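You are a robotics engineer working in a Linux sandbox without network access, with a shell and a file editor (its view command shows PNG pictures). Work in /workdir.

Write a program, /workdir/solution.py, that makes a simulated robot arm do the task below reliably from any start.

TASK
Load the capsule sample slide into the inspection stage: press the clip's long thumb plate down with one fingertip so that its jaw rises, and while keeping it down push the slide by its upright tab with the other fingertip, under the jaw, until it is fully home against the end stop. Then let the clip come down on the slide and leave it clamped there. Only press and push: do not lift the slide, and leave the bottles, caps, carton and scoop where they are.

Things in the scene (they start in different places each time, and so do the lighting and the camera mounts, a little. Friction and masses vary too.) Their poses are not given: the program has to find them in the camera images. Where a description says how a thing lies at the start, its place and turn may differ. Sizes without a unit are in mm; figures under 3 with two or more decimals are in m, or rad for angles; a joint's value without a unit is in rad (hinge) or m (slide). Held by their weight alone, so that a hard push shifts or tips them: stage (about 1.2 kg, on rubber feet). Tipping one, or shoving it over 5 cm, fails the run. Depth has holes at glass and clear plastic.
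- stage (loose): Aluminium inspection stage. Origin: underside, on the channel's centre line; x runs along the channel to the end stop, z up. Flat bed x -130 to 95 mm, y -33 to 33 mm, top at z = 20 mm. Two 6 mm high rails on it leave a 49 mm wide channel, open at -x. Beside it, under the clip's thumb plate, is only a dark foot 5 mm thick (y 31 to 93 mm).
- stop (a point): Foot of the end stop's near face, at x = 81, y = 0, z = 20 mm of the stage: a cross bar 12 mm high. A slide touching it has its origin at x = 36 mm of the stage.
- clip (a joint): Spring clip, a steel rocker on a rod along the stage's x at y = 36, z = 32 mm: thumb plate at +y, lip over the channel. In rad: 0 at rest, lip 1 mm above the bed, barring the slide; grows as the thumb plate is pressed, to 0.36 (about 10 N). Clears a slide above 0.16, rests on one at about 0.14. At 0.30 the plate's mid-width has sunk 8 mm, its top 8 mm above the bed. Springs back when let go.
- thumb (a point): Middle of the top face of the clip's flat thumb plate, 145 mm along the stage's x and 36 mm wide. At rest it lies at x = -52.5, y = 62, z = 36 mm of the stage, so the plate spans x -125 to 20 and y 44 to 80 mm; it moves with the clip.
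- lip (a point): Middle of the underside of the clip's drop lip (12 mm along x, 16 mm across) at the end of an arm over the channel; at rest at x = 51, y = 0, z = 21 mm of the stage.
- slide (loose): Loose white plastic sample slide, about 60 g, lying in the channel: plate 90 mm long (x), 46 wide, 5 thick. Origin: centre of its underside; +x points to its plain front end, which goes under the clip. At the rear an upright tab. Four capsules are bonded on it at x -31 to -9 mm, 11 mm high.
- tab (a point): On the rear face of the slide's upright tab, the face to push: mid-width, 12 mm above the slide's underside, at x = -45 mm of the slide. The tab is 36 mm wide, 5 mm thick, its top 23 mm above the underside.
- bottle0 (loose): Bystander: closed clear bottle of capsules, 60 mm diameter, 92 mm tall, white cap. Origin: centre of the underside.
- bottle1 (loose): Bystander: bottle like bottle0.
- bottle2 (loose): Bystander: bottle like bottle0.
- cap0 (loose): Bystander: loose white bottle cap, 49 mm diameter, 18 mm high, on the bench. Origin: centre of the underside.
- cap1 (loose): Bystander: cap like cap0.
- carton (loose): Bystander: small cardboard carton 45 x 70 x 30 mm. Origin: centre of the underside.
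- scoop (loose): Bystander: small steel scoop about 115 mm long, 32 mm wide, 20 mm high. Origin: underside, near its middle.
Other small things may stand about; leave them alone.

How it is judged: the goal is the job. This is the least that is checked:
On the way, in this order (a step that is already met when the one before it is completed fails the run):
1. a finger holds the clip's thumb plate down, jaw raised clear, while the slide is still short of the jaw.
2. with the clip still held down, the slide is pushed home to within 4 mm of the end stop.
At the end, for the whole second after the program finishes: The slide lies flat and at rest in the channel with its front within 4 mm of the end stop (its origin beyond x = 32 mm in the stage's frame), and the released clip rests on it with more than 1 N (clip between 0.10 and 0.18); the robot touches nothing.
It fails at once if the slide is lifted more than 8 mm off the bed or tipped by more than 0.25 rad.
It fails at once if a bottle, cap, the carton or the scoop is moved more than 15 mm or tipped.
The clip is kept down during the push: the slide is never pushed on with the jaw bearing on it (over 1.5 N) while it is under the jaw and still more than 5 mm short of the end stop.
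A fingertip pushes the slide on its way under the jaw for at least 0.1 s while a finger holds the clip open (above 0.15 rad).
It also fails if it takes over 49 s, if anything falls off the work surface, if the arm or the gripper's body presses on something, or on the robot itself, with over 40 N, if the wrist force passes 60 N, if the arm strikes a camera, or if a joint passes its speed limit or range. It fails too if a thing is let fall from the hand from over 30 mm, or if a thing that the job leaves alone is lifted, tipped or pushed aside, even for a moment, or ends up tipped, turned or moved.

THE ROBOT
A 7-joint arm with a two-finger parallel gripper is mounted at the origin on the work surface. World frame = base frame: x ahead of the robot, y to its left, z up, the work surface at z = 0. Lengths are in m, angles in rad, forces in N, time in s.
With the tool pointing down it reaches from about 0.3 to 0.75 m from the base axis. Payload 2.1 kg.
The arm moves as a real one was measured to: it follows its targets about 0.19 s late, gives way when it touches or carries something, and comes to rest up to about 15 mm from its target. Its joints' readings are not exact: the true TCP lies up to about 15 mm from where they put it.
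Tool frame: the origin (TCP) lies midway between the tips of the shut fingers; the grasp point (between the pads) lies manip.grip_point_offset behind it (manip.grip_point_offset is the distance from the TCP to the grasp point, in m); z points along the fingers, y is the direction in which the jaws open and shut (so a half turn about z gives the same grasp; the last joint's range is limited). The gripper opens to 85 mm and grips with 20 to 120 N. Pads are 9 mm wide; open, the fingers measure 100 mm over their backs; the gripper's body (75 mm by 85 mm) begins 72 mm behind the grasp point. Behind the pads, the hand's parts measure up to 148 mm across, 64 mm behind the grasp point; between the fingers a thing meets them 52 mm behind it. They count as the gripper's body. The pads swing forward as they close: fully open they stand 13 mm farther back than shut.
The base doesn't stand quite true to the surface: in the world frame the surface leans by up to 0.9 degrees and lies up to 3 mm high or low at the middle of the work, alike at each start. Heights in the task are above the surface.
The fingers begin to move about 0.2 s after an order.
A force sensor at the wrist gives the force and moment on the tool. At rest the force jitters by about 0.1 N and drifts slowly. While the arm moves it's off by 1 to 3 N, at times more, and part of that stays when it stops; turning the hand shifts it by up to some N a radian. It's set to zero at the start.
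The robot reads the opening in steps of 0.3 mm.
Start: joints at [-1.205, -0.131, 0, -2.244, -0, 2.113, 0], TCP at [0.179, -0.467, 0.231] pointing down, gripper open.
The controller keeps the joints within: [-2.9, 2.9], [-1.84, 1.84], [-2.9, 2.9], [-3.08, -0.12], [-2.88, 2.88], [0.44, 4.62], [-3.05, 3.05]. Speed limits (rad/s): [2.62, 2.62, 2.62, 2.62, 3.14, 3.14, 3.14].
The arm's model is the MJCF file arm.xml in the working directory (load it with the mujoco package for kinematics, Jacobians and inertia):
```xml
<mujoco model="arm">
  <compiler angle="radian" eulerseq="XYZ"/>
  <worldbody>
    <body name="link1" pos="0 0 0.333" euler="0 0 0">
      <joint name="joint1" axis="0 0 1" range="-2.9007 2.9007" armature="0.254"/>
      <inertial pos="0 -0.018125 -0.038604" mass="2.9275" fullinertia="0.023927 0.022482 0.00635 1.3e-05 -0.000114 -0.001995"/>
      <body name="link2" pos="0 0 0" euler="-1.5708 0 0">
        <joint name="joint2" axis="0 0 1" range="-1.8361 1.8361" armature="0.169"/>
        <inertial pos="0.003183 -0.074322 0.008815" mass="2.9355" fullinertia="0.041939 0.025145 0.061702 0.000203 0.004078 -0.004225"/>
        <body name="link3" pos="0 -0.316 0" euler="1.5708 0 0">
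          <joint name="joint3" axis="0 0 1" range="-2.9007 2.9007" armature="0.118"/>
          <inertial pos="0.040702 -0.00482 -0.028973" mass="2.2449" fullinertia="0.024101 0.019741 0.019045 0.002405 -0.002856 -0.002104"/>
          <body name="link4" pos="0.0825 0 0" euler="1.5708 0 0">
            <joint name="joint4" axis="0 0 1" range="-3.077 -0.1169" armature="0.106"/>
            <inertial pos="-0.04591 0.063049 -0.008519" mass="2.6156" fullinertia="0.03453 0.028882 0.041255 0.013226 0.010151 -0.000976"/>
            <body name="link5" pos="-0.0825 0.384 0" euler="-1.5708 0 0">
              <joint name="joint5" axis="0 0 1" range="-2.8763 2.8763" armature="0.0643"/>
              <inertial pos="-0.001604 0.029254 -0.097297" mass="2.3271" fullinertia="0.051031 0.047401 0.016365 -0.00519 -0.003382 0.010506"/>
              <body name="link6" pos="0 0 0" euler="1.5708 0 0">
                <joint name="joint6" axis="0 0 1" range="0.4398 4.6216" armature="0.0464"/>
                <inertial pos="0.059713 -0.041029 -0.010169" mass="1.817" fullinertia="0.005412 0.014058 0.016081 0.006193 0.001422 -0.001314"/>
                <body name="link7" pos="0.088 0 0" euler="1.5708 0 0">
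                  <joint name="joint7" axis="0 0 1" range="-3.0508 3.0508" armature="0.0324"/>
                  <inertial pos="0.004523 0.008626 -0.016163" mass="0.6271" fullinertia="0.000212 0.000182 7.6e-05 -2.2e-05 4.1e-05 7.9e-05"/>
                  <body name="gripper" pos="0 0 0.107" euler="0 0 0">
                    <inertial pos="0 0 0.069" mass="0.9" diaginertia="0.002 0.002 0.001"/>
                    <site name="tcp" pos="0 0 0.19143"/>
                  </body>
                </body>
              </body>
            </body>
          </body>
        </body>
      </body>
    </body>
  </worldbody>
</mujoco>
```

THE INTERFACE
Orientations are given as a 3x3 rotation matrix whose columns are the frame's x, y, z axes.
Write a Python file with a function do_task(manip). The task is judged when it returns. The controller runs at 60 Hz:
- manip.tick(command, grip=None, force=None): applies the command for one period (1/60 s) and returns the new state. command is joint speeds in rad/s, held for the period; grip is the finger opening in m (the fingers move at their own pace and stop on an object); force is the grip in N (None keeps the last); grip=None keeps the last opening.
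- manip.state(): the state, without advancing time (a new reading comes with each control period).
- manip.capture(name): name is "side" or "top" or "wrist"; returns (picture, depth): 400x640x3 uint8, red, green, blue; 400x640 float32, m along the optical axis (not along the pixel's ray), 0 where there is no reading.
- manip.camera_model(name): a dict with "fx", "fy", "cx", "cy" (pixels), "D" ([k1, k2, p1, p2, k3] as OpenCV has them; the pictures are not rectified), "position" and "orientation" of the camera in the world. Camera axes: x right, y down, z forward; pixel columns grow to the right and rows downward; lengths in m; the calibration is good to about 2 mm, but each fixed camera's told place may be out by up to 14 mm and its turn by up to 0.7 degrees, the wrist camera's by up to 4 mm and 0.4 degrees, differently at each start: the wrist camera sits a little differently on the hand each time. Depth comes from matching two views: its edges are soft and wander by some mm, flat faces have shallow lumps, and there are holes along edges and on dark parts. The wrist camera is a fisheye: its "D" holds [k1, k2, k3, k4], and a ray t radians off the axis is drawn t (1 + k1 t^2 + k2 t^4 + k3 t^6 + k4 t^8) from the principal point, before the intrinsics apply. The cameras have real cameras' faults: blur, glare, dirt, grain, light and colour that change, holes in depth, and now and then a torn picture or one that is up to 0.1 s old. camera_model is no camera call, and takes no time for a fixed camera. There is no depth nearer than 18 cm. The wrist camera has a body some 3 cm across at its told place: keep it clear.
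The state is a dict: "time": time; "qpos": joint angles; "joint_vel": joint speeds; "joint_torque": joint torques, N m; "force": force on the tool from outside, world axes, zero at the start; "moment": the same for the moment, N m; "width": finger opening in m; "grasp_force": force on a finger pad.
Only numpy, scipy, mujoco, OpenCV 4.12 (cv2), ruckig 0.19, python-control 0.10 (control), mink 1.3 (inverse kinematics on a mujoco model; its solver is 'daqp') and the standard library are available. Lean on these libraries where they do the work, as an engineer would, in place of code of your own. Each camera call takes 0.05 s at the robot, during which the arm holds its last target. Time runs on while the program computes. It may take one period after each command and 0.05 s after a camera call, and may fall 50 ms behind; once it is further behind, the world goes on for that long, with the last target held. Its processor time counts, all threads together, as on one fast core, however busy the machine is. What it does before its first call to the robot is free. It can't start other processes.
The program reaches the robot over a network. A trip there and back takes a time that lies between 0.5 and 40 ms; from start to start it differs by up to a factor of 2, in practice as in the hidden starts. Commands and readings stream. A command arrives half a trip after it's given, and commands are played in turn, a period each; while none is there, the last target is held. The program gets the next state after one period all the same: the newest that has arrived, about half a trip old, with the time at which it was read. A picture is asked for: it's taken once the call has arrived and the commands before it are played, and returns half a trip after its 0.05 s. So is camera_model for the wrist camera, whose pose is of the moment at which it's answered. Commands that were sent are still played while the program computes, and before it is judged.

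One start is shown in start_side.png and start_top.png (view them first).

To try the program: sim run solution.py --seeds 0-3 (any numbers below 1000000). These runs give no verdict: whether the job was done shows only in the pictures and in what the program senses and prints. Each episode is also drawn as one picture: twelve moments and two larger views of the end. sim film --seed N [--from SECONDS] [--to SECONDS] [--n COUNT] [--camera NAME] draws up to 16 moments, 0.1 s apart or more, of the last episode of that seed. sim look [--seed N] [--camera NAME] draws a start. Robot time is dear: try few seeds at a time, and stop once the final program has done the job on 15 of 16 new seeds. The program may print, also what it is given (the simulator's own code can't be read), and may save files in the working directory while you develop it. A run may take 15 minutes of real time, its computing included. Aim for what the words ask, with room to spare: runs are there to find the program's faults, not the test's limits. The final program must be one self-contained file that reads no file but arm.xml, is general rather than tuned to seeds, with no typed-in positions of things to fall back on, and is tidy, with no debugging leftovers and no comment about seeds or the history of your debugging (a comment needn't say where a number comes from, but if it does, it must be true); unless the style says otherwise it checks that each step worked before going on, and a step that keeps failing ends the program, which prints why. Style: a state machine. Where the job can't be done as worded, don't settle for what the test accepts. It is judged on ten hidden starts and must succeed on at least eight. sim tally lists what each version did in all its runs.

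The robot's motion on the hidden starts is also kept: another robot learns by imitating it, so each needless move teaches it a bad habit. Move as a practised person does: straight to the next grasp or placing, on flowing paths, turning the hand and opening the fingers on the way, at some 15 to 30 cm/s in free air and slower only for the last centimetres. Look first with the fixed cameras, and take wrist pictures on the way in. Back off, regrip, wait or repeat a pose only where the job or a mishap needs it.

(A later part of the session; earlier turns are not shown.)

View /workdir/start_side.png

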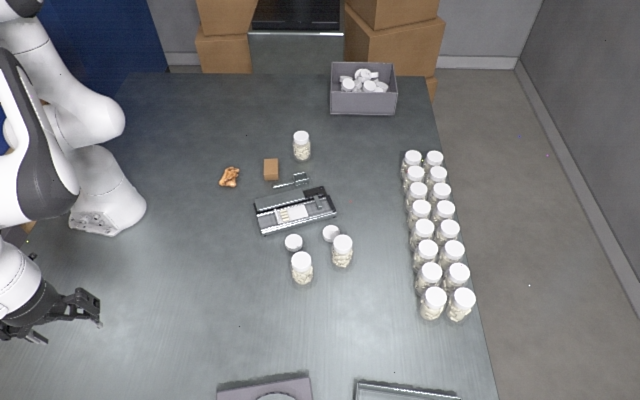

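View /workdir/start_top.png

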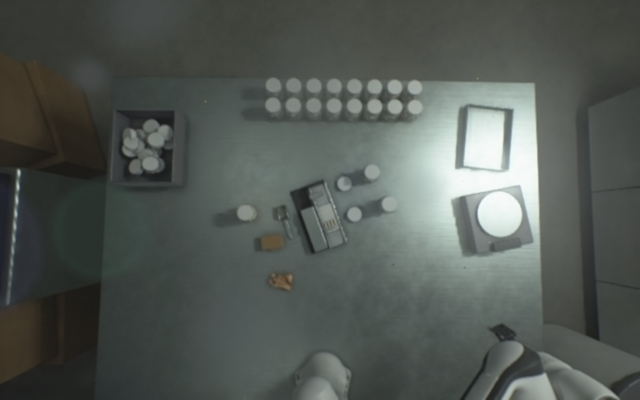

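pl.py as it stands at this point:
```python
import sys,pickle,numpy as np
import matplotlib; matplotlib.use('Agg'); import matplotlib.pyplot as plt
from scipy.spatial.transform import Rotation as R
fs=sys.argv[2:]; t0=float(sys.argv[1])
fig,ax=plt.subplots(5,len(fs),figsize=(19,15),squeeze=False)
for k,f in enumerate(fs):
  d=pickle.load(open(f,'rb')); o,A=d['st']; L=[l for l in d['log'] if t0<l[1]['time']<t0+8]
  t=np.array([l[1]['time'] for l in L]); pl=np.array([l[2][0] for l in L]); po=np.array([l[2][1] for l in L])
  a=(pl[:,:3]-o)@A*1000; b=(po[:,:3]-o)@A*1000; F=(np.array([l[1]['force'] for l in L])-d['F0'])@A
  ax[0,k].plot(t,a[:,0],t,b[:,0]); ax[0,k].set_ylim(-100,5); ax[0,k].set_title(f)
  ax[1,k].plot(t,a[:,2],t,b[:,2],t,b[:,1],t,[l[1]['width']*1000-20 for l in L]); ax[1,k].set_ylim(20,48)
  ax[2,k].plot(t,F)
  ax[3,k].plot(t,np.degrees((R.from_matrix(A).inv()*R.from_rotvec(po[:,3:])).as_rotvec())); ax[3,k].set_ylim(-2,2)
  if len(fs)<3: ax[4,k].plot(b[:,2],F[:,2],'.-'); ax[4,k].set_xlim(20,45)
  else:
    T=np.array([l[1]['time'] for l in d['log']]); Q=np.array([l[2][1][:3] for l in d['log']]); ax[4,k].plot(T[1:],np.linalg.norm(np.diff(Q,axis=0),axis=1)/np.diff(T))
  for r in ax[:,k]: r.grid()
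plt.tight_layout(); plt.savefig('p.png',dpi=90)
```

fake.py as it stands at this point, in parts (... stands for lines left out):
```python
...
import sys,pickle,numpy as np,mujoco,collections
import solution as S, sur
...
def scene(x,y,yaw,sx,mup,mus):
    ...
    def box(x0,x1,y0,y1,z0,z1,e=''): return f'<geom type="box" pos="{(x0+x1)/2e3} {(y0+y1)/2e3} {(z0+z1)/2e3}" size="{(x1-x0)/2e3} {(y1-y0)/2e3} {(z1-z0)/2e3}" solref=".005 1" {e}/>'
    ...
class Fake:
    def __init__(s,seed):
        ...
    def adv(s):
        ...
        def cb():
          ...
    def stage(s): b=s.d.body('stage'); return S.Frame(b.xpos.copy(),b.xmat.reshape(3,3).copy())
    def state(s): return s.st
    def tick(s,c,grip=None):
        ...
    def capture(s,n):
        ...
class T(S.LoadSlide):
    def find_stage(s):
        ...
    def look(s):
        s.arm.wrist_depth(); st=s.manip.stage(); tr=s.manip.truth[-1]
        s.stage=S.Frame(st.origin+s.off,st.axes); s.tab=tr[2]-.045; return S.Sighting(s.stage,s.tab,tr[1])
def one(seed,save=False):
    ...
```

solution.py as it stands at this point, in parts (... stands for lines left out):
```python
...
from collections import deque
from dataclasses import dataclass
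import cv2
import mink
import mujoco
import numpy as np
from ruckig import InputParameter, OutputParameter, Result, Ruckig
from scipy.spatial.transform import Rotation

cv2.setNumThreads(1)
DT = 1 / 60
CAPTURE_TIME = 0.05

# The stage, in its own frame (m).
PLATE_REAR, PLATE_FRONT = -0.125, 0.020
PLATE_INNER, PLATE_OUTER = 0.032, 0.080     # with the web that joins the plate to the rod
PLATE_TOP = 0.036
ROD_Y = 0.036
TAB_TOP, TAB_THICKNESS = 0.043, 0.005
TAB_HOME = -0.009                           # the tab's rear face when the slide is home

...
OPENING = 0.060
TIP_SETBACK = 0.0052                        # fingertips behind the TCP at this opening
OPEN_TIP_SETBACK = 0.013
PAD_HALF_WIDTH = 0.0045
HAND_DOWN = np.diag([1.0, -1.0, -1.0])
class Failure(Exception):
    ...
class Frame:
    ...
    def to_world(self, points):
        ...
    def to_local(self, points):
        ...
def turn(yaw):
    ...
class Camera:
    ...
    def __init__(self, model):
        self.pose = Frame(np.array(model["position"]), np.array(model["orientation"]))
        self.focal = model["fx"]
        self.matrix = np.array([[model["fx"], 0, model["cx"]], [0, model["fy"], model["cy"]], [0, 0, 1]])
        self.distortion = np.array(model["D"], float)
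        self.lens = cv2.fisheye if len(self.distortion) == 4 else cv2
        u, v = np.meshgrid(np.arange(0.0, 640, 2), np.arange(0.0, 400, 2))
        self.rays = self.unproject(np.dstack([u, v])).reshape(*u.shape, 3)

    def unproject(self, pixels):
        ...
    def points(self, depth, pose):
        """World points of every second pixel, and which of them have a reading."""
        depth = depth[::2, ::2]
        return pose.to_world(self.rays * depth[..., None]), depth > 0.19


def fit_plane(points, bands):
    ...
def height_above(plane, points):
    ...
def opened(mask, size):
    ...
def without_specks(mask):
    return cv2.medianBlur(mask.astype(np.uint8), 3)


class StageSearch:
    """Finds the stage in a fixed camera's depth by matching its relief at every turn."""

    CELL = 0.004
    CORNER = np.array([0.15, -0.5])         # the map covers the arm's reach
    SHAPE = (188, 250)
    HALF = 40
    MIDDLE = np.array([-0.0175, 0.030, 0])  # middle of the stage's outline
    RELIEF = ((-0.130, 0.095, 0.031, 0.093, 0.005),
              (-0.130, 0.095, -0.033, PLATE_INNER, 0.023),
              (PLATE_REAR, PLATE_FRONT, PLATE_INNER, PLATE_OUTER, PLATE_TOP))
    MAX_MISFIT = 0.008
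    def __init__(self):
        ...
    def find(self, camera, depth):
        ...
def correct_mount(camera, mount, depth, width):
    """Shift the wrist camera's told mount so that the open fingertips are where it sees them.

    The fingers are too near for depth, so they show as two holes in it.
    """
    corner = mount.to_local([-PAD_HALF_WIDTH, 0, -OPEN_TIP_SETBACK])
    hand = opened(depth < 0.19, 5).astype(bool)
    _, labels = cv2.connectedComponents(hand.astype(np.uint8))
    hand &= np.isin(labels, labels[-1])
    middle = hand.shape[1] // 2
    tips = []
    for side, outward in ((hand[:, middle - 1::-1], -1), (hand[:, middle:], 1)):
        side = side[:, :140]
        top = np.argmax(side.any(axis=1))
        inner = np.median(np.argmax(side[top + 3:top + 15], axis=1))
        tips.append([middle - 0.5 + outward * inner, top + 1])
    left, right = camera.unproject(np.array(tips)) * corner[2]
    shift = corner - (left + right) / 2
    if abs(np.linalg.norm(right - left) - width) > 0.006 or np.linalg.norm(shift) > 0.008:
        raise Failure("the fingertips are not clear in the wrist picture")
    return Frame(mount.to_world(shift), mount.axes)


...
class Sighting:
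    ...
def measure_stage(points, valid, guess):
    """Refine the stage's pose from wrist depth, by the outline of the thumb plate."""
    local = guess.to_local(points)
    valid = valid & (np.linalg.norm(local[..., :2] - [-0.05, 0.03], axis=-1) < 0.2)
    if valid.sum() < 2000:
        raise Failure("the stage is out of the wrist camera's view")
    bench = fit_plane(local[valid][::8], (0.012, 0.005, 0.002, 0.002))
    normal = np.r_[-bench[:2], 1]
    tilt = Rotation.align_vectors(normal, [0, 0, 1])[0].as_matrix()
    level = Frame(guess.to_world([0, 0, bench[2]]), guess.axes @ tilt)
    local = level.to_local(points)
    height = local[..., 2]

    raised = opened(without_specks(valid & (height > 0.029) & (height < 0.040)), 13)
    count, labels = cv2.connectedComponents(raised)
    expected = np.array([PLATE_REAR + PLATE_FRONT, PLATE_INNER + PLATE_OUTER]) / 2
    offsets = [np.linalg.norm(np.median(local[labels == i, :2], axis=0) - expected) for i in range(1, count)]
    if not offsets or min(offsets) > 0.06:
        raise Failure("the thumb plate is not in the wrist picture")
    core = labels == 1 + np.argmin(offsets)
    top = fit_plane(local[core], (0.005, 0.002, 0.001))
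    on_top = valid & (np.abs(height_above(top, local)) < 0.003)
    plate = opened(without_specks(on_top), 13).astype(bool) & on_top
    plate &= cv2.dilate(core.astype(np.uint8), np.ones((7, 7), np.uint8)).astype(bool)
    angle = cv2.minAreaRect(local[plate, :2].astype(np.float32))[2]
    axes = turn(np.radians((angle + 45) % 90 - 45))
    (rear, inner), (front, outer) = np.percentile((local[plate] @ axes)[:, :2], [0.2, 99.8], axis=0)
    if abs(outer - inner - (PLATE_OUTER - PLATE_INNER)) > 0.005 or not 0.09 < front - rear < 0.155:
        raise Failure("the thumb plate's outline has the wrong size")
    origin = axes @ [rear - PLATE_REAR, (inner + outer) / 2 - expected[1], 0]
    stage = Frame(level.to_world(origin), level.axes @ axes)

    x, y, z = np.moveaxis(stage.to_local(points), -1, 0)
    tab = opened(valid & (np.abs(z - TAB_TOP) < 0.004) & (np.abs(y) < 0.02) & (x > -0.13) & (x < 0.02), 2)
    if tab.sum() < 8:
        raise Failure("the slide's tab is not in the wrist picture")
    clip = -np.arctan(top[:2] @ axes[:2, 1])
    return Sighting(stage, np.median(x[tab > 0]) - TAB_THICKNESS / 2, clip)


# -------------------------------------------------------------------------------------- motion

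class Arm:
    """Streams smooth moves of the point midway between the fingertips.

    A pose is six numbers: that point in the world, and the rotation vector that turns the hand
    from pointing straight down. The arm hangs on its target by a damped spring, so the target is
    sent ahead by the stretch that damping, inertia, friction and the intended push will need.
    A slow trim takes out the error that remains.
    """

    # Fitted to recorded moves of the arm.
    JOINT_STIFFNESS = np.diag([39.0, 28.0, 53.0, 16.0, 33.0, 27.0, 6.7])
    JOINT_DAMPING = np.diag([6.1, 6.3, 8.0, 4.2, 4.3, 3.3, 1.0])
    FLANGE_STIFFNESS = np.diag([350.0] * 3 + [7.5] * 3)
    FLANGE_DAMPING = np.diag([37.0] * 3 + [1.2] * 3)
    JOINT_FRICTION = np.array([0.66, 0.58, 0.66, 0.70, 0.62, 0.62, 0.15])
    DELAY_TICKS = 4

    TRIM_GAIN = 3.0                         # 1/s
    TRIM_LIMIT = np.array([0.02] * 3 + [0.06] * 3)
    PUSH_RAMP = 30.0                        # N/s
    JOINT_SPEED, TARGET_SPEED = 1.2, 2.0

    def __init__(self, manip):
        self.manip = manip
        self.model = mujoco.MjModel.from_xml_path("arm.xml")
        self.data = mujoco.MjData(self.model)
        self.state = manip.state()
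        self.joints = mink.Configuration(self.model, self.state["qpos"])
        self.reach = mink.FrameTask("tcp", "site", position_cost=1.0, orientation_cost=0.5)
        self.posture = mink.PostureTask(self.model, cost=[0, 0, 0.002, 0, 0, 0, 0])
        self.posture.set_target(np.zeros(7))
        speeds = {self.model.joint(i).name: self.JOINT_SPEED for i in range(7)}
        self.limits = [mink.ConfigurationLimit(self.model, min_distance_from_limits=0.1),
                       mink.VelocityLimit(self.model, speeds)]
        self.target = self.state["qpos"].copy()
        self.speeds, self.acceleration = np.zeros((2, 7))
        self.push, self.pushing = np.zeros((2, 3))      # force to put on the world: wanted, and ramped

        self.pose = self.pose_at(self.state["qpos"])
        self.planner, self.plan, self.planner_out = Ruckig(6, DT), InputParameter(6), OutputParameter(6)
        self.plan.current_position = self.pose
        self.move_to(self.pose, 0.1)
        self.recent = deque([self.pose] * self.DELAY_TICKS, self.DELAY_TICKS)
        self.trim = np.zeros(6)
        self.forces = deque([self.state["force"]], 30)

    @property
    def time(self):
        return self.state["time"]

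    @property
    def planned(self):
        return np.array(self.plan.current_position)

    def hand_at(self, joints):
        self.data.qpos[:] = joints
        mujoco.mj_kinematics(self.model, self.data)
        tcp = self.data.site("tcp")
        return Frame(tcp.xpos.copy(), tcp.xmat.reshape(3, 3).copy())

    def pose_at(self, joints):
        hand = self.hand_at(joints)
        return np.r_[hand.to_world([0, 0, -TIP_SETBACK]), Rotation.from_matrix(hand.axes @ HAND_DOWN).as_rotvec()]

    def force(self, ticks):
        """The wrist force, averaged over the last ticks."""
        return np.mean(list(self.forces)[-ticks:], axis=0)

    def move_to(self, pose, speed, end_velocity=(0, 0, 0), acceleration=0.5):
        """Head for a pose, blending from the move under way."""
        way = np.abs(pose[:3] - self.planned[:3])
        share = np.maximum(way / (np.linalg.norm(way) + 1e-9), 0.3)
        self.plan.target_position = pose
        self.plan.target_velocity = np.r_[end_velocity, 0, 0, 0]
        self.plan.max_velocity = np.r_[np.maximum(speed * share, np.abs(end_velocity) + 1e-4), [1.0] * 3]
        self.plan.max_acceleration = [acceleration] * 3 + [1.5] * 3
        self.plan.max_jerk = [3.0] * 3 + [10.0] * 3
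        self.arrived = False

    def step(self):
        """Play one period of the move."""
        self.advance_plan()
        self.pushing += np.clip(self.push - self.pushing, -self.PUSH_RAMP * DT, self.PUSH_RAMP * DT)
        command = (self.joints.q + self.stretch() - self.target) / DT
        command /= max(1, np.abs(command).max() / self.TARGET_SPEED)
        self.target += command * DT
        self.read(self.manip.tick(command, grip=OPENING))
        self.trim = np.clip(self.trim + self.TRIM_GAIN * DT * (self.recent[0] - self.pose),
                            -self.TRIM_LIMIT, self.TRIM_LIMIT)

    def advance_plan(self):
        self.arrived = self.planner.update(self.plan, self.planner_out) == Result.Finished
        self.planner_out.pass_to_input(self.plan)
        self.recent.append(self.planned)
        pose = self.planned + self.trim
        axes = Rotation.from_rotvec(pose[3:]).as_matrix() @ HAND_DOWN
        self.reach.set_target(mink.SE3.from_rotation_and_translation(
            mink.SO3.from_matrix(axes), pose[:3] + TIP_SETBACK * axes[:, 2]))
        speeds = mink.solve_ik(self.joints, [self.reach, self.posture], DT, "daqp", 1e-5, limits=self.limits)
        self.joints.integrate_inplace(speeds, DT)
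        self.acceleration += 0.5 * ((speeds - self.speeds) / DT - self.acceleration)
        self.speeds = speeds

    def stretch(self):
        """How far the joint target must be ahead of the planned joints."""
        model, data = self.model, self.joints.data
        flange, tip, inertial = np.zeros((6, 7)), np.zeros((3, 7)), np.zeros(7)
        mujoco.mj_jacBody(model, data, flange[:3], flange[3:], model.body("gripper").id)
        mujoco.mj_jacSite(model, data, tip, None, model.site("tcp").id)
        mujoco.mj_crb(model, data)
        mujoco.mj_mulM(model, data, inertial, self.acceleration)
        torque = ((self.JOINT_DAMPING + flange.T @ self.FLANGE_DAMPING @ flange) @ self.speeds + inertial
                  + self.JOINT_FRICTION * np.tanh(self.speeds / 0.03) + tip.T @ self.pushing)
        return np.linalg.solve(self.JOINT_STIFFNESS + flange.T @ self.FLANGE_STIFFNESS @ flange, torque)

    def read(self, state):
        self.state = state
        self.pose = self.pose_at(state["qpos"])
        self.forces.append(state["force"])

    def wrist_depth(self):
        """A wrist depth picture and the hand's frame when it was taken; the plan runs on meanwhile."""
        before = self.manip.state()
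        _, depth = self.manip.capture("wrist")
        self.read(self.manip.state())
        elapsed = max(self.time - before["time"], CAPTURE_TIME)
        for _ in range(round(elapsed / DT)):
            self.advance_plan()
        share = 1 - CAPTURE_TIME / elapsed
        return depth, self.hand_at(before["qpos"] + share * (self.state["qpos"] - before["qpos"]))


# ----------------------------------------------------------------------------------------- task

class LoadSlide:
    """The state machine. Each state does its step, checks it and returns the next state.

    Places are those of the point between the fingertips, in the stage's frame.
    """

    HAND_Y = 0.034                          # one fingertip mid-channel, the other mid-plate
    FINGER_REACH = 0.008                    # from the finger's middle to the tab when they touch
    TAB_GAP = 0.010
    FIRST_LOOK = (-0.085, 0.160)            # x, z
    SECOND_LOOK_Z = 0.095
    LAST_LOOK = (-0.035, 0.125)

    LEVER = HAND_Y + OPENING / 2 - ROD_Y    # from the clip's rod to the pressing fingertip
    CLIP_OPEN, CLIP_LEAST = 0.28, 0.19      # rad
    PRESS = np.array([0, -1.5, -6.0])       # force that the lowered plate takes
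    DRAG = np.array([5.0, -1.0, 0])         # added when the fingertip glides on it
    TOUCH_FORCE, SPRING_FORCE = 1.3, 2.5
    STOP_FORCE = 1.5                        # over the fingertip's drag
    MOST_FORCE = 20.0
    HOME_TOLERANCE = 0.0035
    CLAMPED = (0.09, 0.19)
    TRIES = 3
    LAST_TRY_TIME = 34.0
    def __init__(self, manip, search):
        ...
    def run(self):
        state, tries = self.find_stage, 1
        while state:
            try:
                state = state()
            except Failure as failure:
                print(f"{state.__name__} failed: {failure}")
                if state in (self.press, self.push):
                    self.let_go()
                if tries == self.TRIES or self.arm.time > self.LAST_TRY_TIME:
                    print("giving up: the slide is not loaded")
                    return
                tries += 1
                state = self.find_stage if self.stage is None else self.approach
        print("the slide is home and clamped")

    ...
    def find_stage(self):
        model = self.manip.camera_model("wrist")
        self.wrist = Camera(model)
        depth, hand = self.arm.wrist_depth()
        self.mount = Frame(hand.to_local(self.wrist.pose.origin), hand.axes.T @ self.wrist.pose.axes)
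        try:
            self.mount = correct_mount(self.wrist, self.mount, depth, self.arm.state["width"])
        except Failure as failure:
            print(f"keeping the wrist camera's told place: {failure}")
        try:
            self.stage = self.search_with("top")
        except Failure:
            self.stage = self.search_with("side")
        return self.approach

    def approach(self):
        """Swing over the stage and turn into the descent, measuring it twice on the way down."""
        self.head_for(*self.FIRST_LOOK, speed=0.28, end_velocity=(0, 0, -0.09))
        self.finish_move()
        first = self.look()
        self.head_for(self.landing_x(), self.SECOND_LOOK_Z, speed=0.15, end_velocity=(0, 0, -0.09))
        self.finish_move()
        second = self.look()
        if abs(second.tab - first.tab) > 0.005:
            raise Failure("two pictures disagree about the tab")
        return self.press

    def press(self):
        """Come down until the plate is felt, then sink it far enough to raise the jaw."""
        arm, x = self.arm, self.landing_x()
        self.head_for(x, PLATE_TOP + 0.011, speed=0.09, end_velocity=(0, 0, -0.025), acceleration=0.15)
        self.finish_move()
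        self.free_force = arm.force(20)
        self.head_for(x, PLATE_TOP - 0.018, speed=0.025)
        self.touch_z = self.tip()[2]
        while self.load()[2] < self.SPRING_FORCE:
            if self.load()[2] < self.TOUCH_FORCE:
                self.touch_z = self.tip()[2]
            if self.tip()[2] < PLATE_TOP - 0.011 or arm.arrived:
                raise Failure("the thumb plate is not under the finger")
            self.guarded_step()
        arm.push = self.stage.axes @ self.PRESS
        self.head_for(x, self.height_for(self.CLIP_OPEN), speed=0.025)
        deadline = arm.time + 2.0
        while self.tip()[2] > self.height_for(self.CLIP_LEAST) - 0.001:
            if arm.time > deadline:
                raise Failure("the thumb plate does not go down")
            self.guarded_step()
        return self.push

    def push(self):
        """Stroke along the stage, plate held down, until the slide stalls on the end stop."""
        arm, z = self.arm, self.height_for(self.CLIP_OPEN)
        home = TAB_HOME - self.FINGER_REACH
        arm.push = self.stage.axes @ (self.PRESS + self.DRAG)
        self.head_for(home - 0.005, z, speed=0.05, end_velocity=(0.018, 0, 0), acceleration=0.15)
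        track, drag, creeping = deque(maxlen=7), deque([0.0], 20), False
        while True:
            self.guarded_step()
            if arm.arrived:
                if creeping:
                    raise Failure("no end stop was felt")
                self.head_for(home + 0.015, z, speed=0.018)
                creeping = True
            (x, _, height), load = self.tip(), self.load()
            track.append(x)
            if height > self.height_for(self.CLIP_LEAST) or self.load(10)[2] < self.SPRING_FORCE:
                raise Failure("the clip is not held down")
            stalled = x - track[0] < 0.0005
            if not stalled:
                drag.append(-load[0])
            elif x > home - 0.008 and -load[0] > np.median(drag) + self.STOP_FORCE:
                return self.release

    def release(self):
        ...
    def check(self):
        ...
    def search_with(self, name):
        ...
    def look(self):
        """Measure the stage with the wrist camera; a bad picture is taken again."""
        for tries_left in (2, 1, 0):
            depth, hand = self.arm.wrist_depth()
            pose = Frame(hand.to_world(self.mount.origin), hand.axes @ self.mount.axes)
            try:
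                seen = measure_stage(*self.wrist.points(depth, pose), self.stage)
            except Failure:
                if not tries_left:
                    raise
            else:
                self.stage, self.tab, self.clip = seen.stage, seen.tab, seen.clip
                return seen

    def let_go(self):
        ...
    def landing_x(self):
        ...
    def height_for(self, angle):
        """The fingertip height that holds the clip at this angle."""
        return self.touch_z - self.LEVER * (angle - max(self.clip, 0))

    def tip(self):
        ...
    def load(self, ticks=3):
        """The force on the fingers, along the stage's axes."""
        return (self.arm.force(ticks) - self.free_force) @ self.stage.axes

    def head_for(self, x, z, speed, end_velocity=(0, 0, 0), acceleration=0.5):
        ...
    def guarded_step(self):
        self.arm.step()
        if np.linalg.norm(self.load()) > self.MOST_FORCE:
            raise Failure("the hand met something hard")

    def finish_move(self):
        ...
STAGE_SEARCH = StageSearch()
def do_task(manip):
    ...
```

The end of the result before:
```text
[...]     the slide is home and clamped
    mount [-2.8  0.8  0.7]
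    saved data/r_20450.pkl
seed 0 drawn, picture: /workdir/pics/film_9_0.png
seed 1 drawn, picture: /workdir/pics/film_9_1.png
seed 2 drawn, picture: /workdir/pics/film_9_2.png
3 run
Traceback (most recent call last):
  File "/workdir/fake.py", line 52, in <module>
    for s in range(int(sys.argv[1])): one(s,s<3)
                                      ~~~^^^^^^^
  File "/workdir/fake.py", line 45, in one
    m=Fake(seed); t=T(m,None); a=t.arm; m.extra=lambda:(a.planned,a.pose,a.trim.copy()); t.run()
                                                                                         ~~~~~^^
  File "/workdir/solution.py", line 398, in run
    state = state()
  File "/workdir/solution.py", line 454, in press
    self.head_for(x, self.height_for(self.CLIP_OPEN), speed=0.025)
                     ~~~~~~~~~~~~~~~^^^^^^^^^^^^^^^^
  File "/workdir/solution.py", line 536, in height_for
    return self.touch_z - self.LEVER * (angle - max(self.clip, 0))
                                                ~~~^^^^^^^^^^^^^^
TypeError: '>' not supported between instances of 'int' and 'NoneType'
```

```bash
cd /workdir; sed -i 's/s.tab=tr\[2\]-.045;/s.tab=tr[2]-.045; s.clip=tr[1];/' fake.py; OMP_NUM_THREADS=1 python fake.py 16 | grep -v clamped; python pl.py 2.2 data/r_39690.pkl data/r_69856.pkl data/r_20450.pkl; sim film --seed 1 --from 4 --to 9 --n 16 --camera wrist
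```

View /workdir/p.png

```text
0 mu [1.01 0.87] T 9.1 clip 0.29..0.33 slide 36.0 lift 0.4 shift 0.1 Fx 11.0 Fz 9.5 y -3.4..0.9
1 mu [0.76 0.73] T 9.0 clip 0.26..0.29 slide 36.0 lift 0.5 shift 0.1 Fx 9.4 Fz 8.9 y -3.9..0.9
2 mu [0.9  0.82] T 8.9 clip 0.27..0.32 slide 36.0 lift 0.6 shift 0.1 Fx 10.3 Fz 9.9 y -0.7..2.0
3 mu [0.65 0.73] T 7.8 clip 0.27..0.30 slide 36.0 lift 0.2 shift 0.1 Fx 7.9 Fz 9.2 y -0.8..2.0
4 mu [0.9  0.71] T 9.0 clip 0.26..0.31 slide 36.0 lift 0.3 shift 0.1 Fx 10.5 Fz 9.7 y -0.5..0.8
5 mu [0.63 0.72] T 8.9 clip 0.28..0.29 slide 36.0 lift 1.0 shift 0.1 Fx 8.6 Fz 9.8 y -0.8..1.1
6 mu [1.09 0.79] T 9.1 clip 0.28..0.36 slide 36.0 lift 1.4 shift 0.1 Fx 11.9 Fz 14.4 y -5.2..3.5
7 mu [0.75 0.86] T 9.7 clip 0.28..0.33 slide 36.0 lift 0.2 shift 0.1 Fx 10.1 Fz 10.4 y -2.4..1.7
8 mu [1.03 0.72] T 9.5 clip 0.30..0.33 slide 36.0 lift 0.4 shift 0.1 Fx 13.1 Fz 11.3 y -5.7..1.3
9 mu [0.96 0.87] T 9.0 clip 0.28..0.32 slide 36.0 lift 0.0 shift 0.1 Fx 11.0 Fz 10.3 y -3.2..2.3
10 mu [0.86 0.64] T 9.2 clip 0.28..0.33 slide 36.0 lift 0.2 shift 0.1 Fx 10.7 Fz 10.2 y -0.6..1.7
11 mu [0.67 0.88] T 8.8 clip 0.26..0.30 slide 36.0 lift 0.9 shift 0.1 Fx 8.4 Fz 9.3 y -0.3..1.0
12 mu [0.77 0.67] T 9.7 clip 0.29..0.31 slide 36.0 lift 0.4 shift 0.1 Fx 10.9 Fz 10.3 y -4.4..1.6
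13 mu [0.64 0.88] T 9.1 clip 0.25..0.31 slide 35.9 lift 0.2 shift 0.1 Fx 7.2 Fz 8.1 y -1.0..1.3
14 mu [0.92 0.76] T 9.0 clip 0.28..0.34 slide 36.0 lift 0.1 shift 0.1 Fx 10.8 Fz 9.7 y -0.3..0.9
15 mu [0.89 0.64] T 9.9 clip 0.30..0.34 slide 36.0 lift 1.4 shift 0.1 Fx 11.0 Fz 10.2 y -4.3..1.1
picture: /workdir/pics/part_0_1.png
```

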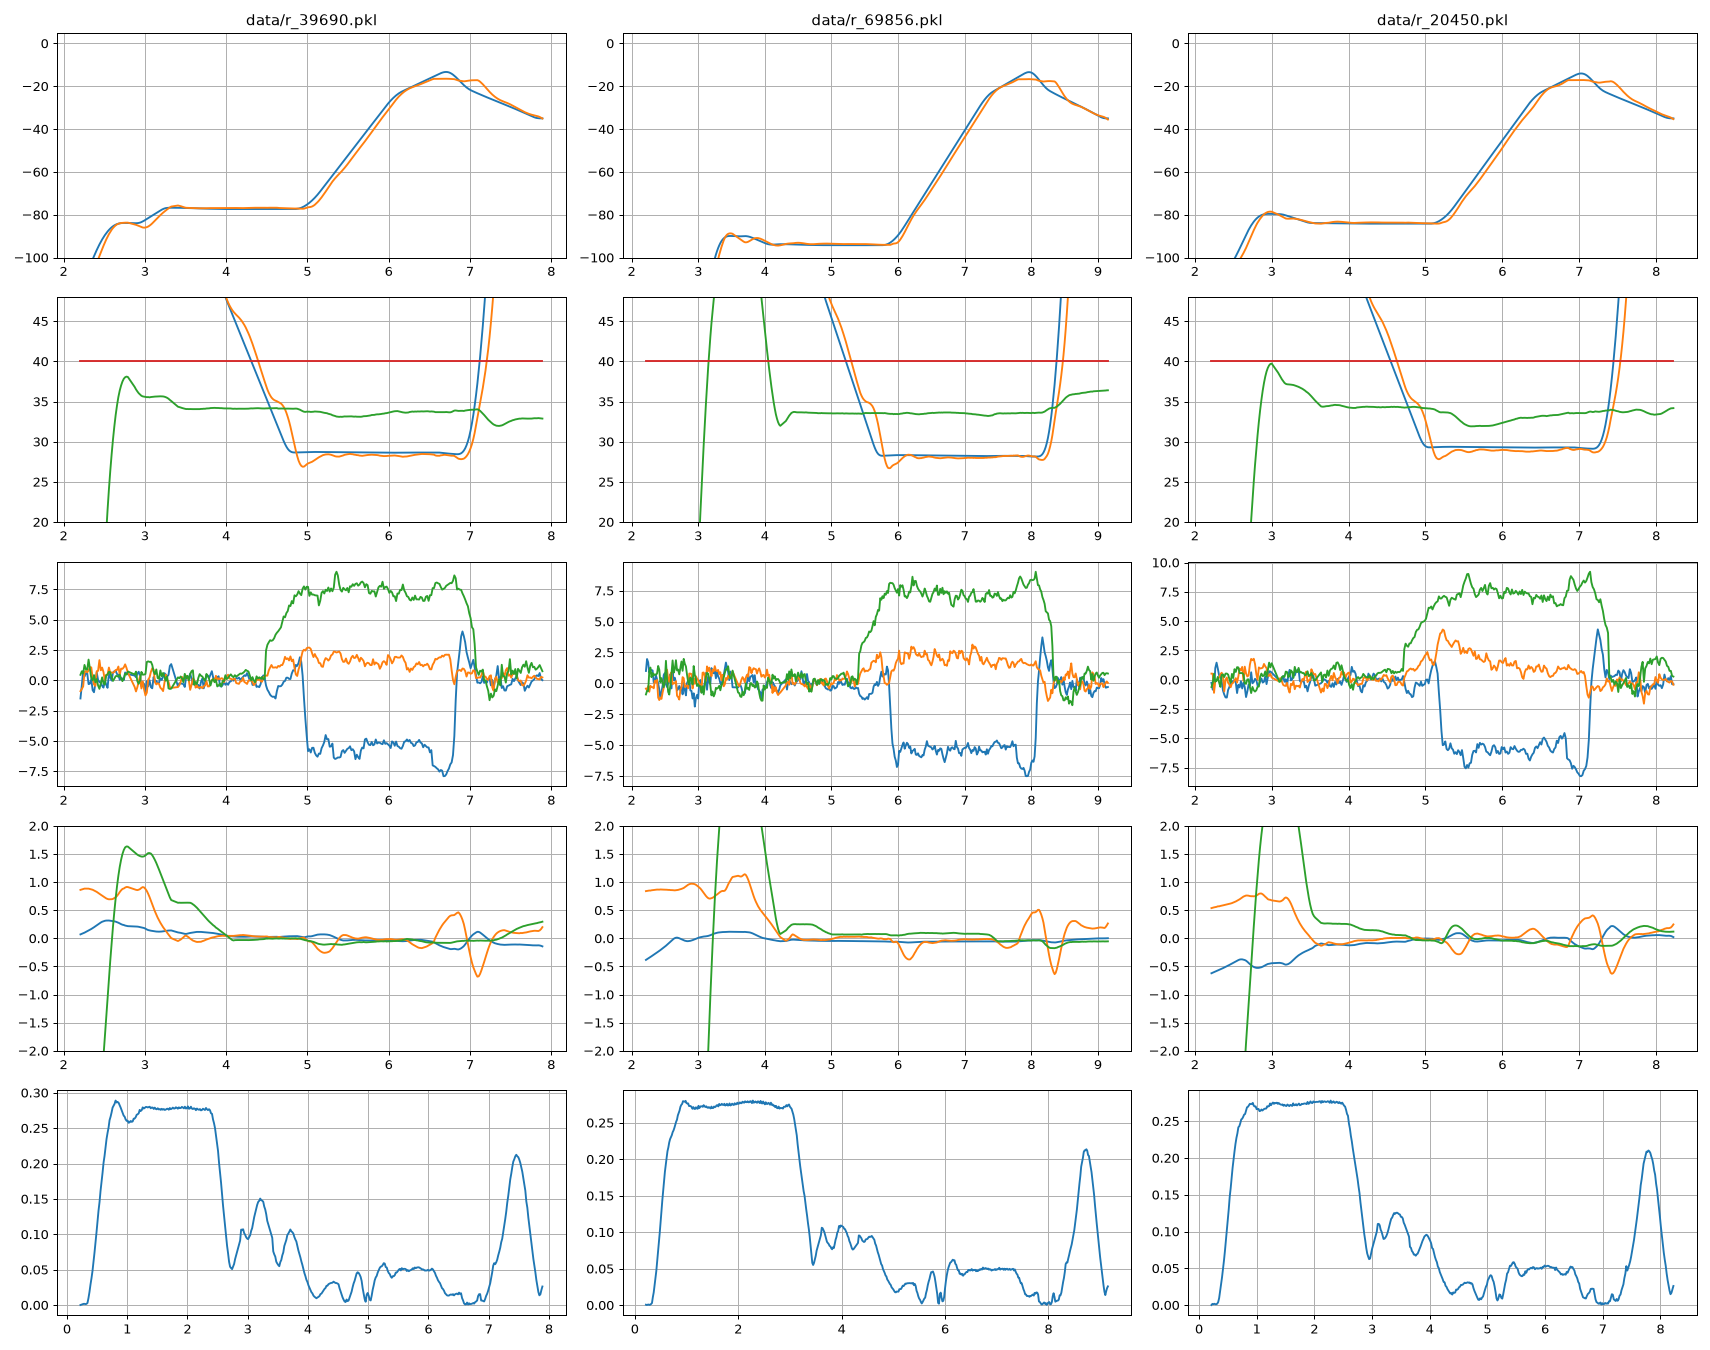

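View /workdir/pics/part_0_1.png

```bash
cd /workdir; cat > v4.py <<'E'
import sys,pickle,numpy as np,cv2
import solution as S, base
import matplotlib; matplotlib.use('Agg'); import matplotlib.pyplot as plt
fs=sys.argv[1:]; fig,ax=plt.subplots(len(fs),2,figsize=(18,5*len(fs)))
for a,f in zip(ax,fs):
  d=pickle.load(open(f,'rb')); m=next(p[1] for p in d['pics'] if p[0]=='wrist_m'); W=S.Camera(m)
  ws=[p for p in d['pics'] if p[0]=='wrist']; h=S.Frame(*base.fk(ws[0][3]['qpos'])); mo=S.Frame(h.to_local(W.pose.origin),h.axes.T@W.pose.axes)
  _,(im,de),b,c=ws[-1]; h=S.Frame(*base.fk(b['qpos'])); pose=S.Frame(h.to_world(mo.origin),h.axes@mo.axes)
  r=S.measure_stage(*W.points(de,pose),S.Frame(*d['st']))
  P=r.stage.to_local(pose.to_world((base.rays(m)*de[...,None])[de>.19]))*1e3; P=P[(abs(P[:,1]-10)<6)&(abs(P[:,0]+10)<130)]
  a[0].plot(P[:,0],P[:,2],'.',ms=2); a[0].set_ylim(-5,55); a[0].set_xticks(range(-140,120,10)); a[0].grid()
  a[1].imshow(im[200:400,170:470])
plt.tight_layout(); plt.savefig('p.png',dpi=90)
E
python v4.py data/r_39690.pkl data/r_20450.pkl
```

View /workdir/p.png

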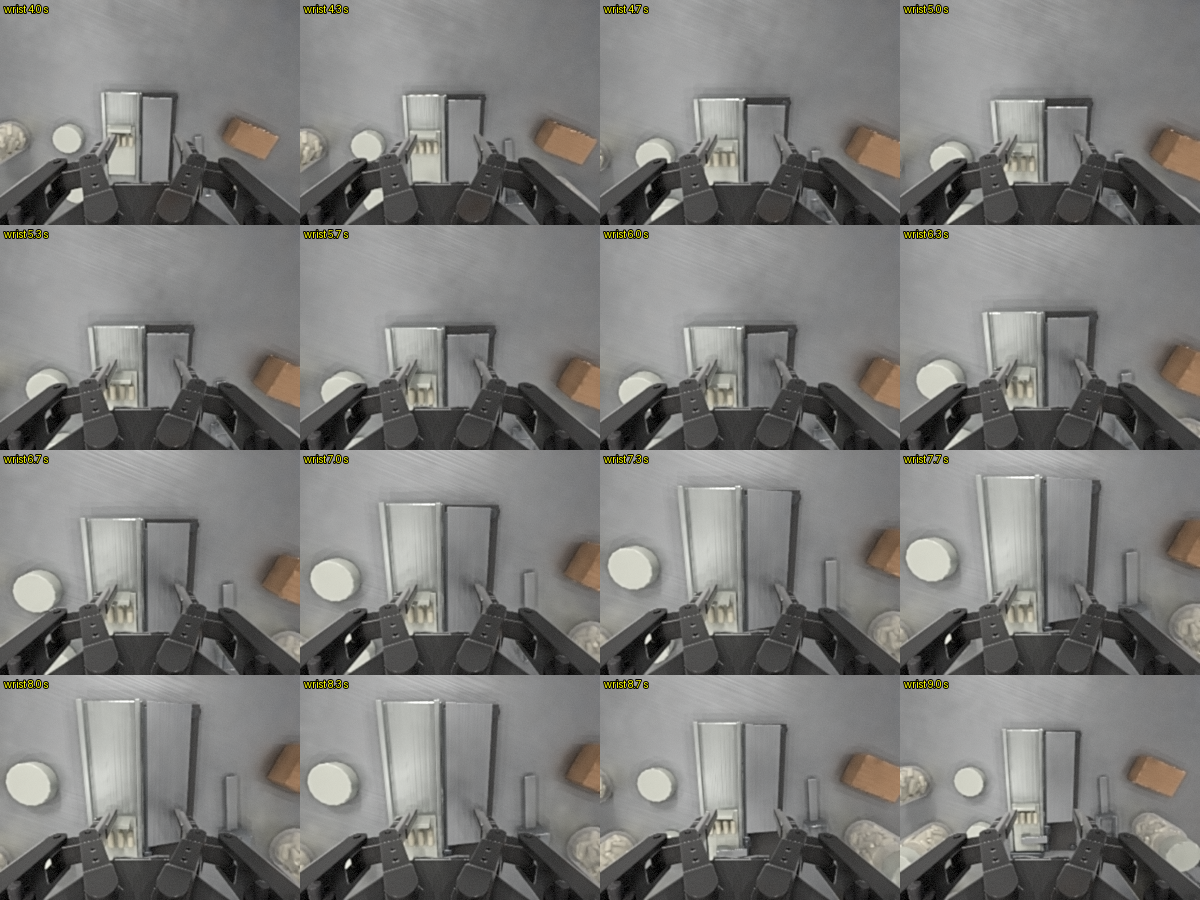

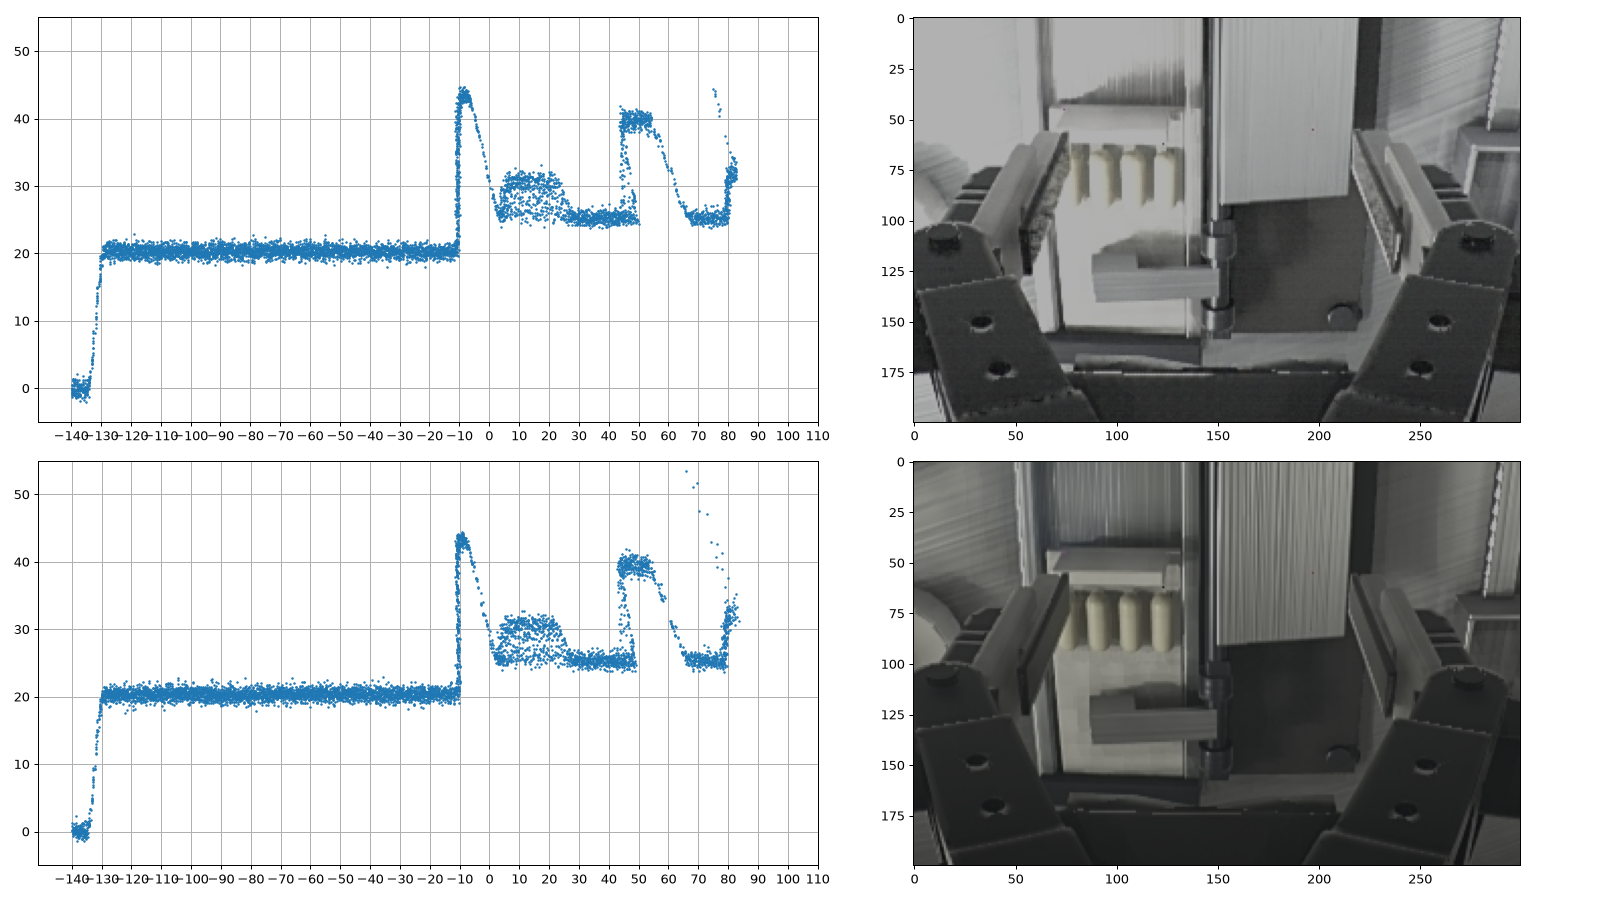

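```bash
cd /workdir; python - <<'E'
s=open('head.py').read()
def rep(a,b):
    global s
    assert a in s,a
    s=s.replace(a,b)
rep("CAPTURE_TIME = 0.05\n","CAPTURE_TIME = 0.05\nNEAREST_DEPTH = 0.19                        # anything nearer is the hand, or a hole\nEDGE_LOSS = 0.001                           # soft depth edges make a raised face look this much shorter\n")
rep("depth > 0.19","depth > NEAREST_DEPTH"); rep("depth < 0.19","depth < NEAREST_DEPTH")
rep('        self.focal = model["fx"]\n','')
rep("[rear - PLATE_REAR,","[rear - EDGE_LOSS - PLATE_REAR,")
rep("    RELIEF = ((-0.130, 0.095, 0.031, 0.093, 0.005),\n              (-0.130, 0.095, -0.033, PLATE_INNER, 0.023),","    RELIEF = ((-0.130, 0.095, 0.031, 0.093, 0.005),             # x range, y range, height: foot,\n              (-0.130, 0.095, -0.033, PLATE_INNER, 0.023),      # bed with rails and slide, plate")
rep("""    hand = opened(depth < NEAREST_DEPTH, 5).astype(bool)
    _, labels = cv2.connectedComponents(hand.astype(np.uint8))
    hand &= np.isin(labels, labels[-1])
""","""    _, labels = cv2.connectedComponents(opened(depth < NEAREST_DEPTH, 5))
    hand = (labels > 0) & np.isin(labels, labels[-1])
""")
rep('''    """Refine the stage's pose from wrist depth, by the outline of the thumb plate."""''','''    """Refine the stage's pose from wrist depth: the bench gives its height and tilt, the outline of
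    the thumb plate its place and turn. The plate's slope is the clip's angle."""''')
open('head.py','w').write(s)
E
cat > task_part.py <<'E'


# ---------------------------------------------------------------------------------------- task

class LoadSlide:
    """The state machine: find_stage, approach, press, push, release, check.

    Each state does its step, checks it and returns the next state. A step that fails leads to the
    state that gets the hand out of it, and from there to another try. Places are those of the
    point between the fingertips, in the stage's frame.
    """

    HAND_Y = 0.034                          # one fingertip mid-channel, the other mid-plate
    FINGER_REACH = 0.007                    # from the finger's middle to the tab when they touch
    TAB_GAP = 0.010
    FIRST_LOOK = (-0.085, 0.160)            # x, z
    SECOND_LOOK_Z = 0.095
    LAST_LOOK = (-0.035, 0.125)

    LEVER = HAND_Y + OPENING / 2 - ROD_Y    # from the clip's rod to the pressing fingertip
    CLIP_OPEN, CLIP_LEAST = 0.28, 0.19
    CLIP_CLAMPED = (0.10, 0.18)
    HOME_TOLERANCE = 0.003

    PRESS = np.array([0, -1.5, -6.0])       # force to put on the lowered plate
    DRAG = np.array([5.0, -1.0, 0])         # added while the fingertip glides on it
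    TOUCH_FORCE, SPRING_FORCE, HOLD_FORCE = 1.3, 2.5, 4.5
    STOP_FORCE = 1.5                        # over the fingertip's drag
    JAM_FORCE, MOST_FORCE = 13.0, 22.0

    TRIES = 3
    LAST_TRY_TIME = 35.0

    def __init__(self, manip, search):
        self.manip, self.search = manip, search
        self.arm = Arm(manip)
        self.wrist = self.mount = self.stage = self.tab = self.clip = self.touch_z = None
        self.free_force = np.zeros(3)

    def run(self):
        after_failure = {self.find_stage: self.find_stage, self.approach: self.approach,
                         self.press: self.withdraw, self.push: self.release, self.check: self.approach}
        state, failures = self.find_stage, 0
        while state:
            try:
                state = state()
            except Failure as failure:
                print(f"{state.__name__} failed: {failure}")
                state = after_failure[state]
                if state in (self.find_stage, self.approach):
                    failures += 1
                    if failures == self.TRIES or self.arm.time > self.LAST_TRY_TIME:
                        print("giving up: the slide is not loaded")
                        return

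    # States

    def find_stage(self):
        """Before moving: calibrate the wrist camera, and find the stage with a fixed one."""
        self.wrist = Camera(self.manip.camera_model("wrist"))
        depth, hand = self.arm.wrist_depth()
        self.mount = Frame(hand.to_local(self.wrist.pose.origin), hand.axes.T @ self.wrist.pose.axes)
        try:
            self.mount = correct_mount(self.wrist, self.mount, depth, self.arm.state["width"])
        except Failure as failure:
            print(f"keeping the wrist camera's told place: {failure}")
        try:
            self.stage = self.search_with("top")
        except Failure as failure:
            print(f"trying the side camera: {failure}")
            self.stage = self.search_with("side")
        return self.approach

    def approach(self):
        """Swing over the stage and turn into the descent, measuring it twice on the way down."""
        self.head_for(*self.FIRST_LOOK, speed=0.28, end_velocity=(0, 0, -0.09))
        self.finish_move()
        first = self.look()
        self.head_for(self.landing_x(), self.SECOND_LOOK_Z, speed=0.15, end_velocity=(0, 0, -0.09))
        self.finish_move()
        second = self.look()
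        if abs(second.tab - first.tab) > 0.005:
            raise Failure("two pictures disagree about the tab")
        # A stale picture from a sinking hand puts the stage too low.
        self.stage.origin[2] = max(first.stage.origin[2], second.stage.origin[2])
        return self.press

    def press(self):
        """Come down until the plate is felt, then sink it far enough to raise the jaw."""
        arm, x = self.arm, self.landing_x()
        self.head_for(x, PLATE_TOP + 0.011, speed=0.09, end_velocity=(0, 0, -0.025), acceleration=0.15)
        self.finish_move()
        self.free_force = arm.force(20)
        self.head_for(x, PLATE_TOP - 0.018, speed=0.025)
        free_z = self.tip()[2]
        while self.load()[2] < self.SPRING_FORCE:
            if self.load()[2] < self.TOUCH_FORCE:
                free_z = self.tip()[2]
            if self.tip()[2] < PLATE_TOP - 0.011 or arm.arrived:
                raise Failure("the thumb plate is not under the finger")
            self.guarded_step()
        self.touch_z = min(free_z, self.tip()[2] + 0.002)

        arm.push = self.stage.axes @ self.PRESS
        self.head_for(x, self.height_for(self.CLIP_OPEN), speed=0.025)
        deadline = arm.time + 1.5
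        while not self.clip_is_held(margin=0.04):
            if arm.time > deadline:
                raise Failure("the thumb plate does not go down as it should")
            self.guarded_step()
        return self.push

    def push(self):
        """Stroke along the stage, plate held down, until the slide stalls on the end stop."""
        arm, z = self.arm, self.height_for(self.CLIP_OPEN)
        home = TAB_HOME - self.FINGER_REACH
        arm.push = self.stage.axes @ (self.PRESS + self.DRAG)
        self.head_for(max(home - 0.005, self.tip()[0] + 0.004), z, speed=0.05,
                      end_velocity=(0.018, 0, 0), acceleration=0.15)
        track, drag, creeping = deque(maxlen=7), deque([self.DRAG[0]], 20), False
        while True:
            self.guarded_step()
            if arm.arrived:
                if creeping:
                    raise Failure("no end stop was felt")
                self.head_for(home + 0.015, z, speed=0.018)
                creeping = True
            x, resistance = self.tip()[0], -self.load()[0]
            track.append(x)
            if x - track[0] > 0.0005:
                drag.append(resistance)
            elif x > home - 0.006 and resistance > np.median(drag) + self.STOP_FORCE:
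                return self.release
            if not self.clip_is_held():
                raise Failure("the clip is not held down")
            if -self.load(10)[0] > self.JAM_FORCE:
                raise Failure("the slide jams")

    def release(self):
        """Ease the finger off the tab, so that it cannot drag the slide up as it rises."""
        arm = self.arm
        x, _, z = self.tip()
        arm.push = self.stage.axes @ (0.8 * self.PRESS - self.DRAG)
        self.head_for(x - 0.006, z, speed=0.06)
        deadline = arm.time + 1.0
        while self.tip()[0] > x - 0.0005 and arm.time < deadline:
            arm.step()
        return self.withdraw

    def withdraw(self):
        """Rise up and back, which lets the clip down."""
        self.arm.push = np.zeros(3)
        self.head_for(min(self.tip()[0] - 0.005, self.LAST_LOOK[0]), self.LAST_LOOK[1], speed=0.20)
        while not self.arm.arrived:
            self.arm.step()
        return self.check

    def check(self):
        seen = self.look()
        gap = TAB_HOME - seen.tab
        found = f"the slide is {1000 * gap:.1f} mm from the end stop, the clip at {seen.clip:.2f} rad"
        if gap > self.HOME_TOLERANCE or not self.CLIP_CLAMPED[0] < seen.clip < self.CLIP_CLAMPED[1]:
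            raise Failure(found)
        print(f"loaded: {found}")
        return None

    # Sensing

    def search_with(self, name):
        return self.search.find(Camera(self.manip.camera_model(name)), self.manip.capture(name)[1])

    def look(self):
        """Measure the stage with the wrist camera; a bad picture is taken again."""
        for tries_left in (2, 1, 0):
            depth, hand = self.arm.wrist_depth()
            pose = Frame(hand.to_world(self.mount.origin), hand.axes @ self.mount.axes)
            try:
                seen = measure_stage(*self.wrist.points(depth, pose), self.stage)
            except Failure:
                if not tries_left:
                    raise
            else:
                self.stage, self.tab, self.clip = seen.stage, seen.tab, seen.clip
                return seen

    def tip(self):
        return self.stage.to_local(self.arm.pose[:3])

    def load(self, ticks=3):
        """The force on the fingers, along the stage's axes."""
        return (self.arm.force(ticks) - self.free_force) @ self.stage.axes

    def height_for(self, angle):
        """The fingertip height that holds the clip at this angle."""
        return self.touch_z - self.LEVER * (angle - max(self.clip, 0))

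    def clip_is_held(self, margin=0.0):
        least_force = self.HOLD_FORCE if margin else self.SPRING_FORCE
        return self.tip()[2] < self.height_for(self.CLIP_LEAST + margin) and self.load(6)[2] > least_force

    # Moving

    def landing_x(self):
        return max(self.tab - self.FINGER_REACH - self.TAB_GAP, PLATE_REAR + PAD_HALF_WIDTH)

    def head_for(self, x, z, speed, end_velocity=(0, 0, 0), acceleration=0.5):
        pose = np.r_[self.stage.to_world([x, self.HAND_Y, z]), Rotation.from_matrix(self.stage.axes).as_rotvec()]
        self.arm.move_to(pose, speed, self.stage.axes @ end_velocity, acceleration)

    def guarded_step(self):
        self.arm.step()
        if np.linalg.norm(self.load()) > self.MOST_FORCE:
            raise Failure("the hand met something hard")

    def finish_move(self):
        while not self.arm.arrived:
            self.guarded_step()


STAGE_SEARCH = StageSearch()


def do_task(manip):
    LoadSlide(manip, STAGE_SEARCH).run()
E
python - <<'E'
s=open('task_part.py').read()
def rep(a,b):
    global s
    assert a in s,a
    s=s.replace(a,b)
rep('''    def clip_is_held(self, margin=0.0):
        least_force = self.HOLD_FORCE if margin else self.SPRING_FORCE
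        return self.tip()[2] < self.height_for(self.CLIP_LEAST + margin) and self.load(6)[2] > least_force
''','''    def clip_is_held(self, least_angle, least_force):
        return self.tip()[2] < self.height_for(least_angle) and self.load(6)[2] > least_force
''')
rep("self.clip_is_held(margin=0.04)","self.clip_is_held(self.CLIP_READY, self.HOLD_FORCE)")
rep("self.clip_is_held()","self.clip_is_held(self.CLIP_LEAST, self.SPRING_FORCE)")
rep("CLIP_OPEN, CLIP_LEAST = 0.28, 0.19","CLIP_OPEN, CLIP_READY, CLIP_LEAST = 0.28, 0.23, 0.19")
open('task_part.py','w').write(s)
E
cat head.py arm_part.py task_part.py > solution.py
cat > fz.py <<'E'
import fake,io,contextlib,multiprocessing as mp,traceback
def f(s):
    b=io.StringIO()
    with contextlib.redirect_stdout(b):
        try: fake.one(s)
        except Exception: print('EXC',traceback.format_exc())
    return b.getvalue()
R=mp.Pool(4).map(f,range(100,400))
bad=[r for r in R if 'fail' in r or 'EXC' in r]; print(len(bad),'with mishap;',sum('loaded: the' in r for r in R),'loaded'); print(''.join(bad[:12]))
import re,numpy as np
v=np.array([[float(x) for x in re.search(r'clip (\S+)\.\.(\S+) slide (\S+) lift (\S+) shift (\S+) Fx (\S+) Fz (\S+)',r).groups()] for r in R if 'EXC' not in r]); print(v.min(0),v.max(0))
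E
time OMP_NUM_THREADS=1 python fz.py
```

```text
2 with mishap; 299 loaded
push failed: the slide jams
check failed: the slide is 48.2 mm from the end stop, the clip at -0.00 rad
push failed: the hand met something hard
check failed: the slide is 42.8 mm from the end stop, the clip at -0.00 rad
push failed: the hand met something hard
check failed: the slide is 8.9 mm from the end stop, the clip at 0.13 rad
giving up: the slide is not loaded
111 mu [0.98 0.63] T 19.7 clip 0.13..0.37 slide 27.1 lift 0.1 shift 0.5 Fx 18.7 Fz 26.0 y -4.0..3.2
push failed: the hand met something hard
check failed: the slide is 61.6 mm from the end stop, the clip at -0.00 rad
push failed: the hand met something hard
check failed: the slide is 61.0 mm from the end stop, the clip at -0.00 rad
loaded: the slide is 0.0 mm from the end stop, the clip at 0.13 rad
335 mu [1.07 0.69] T 20.9 clip 0.28..0.36 slide 36.0 lift 1.1 shift 0.3 Fx 15.5 Fz 19.4 y -4.4..2.7

[ 0.13  0.25 27.1   0.    0.1   7.    7.9 ] [ 0.32  0.37 36.    1.8   1.9  18.7  26.  ]

real	0m35.288s
user	2m14.904s
sys	0m0.383s
```

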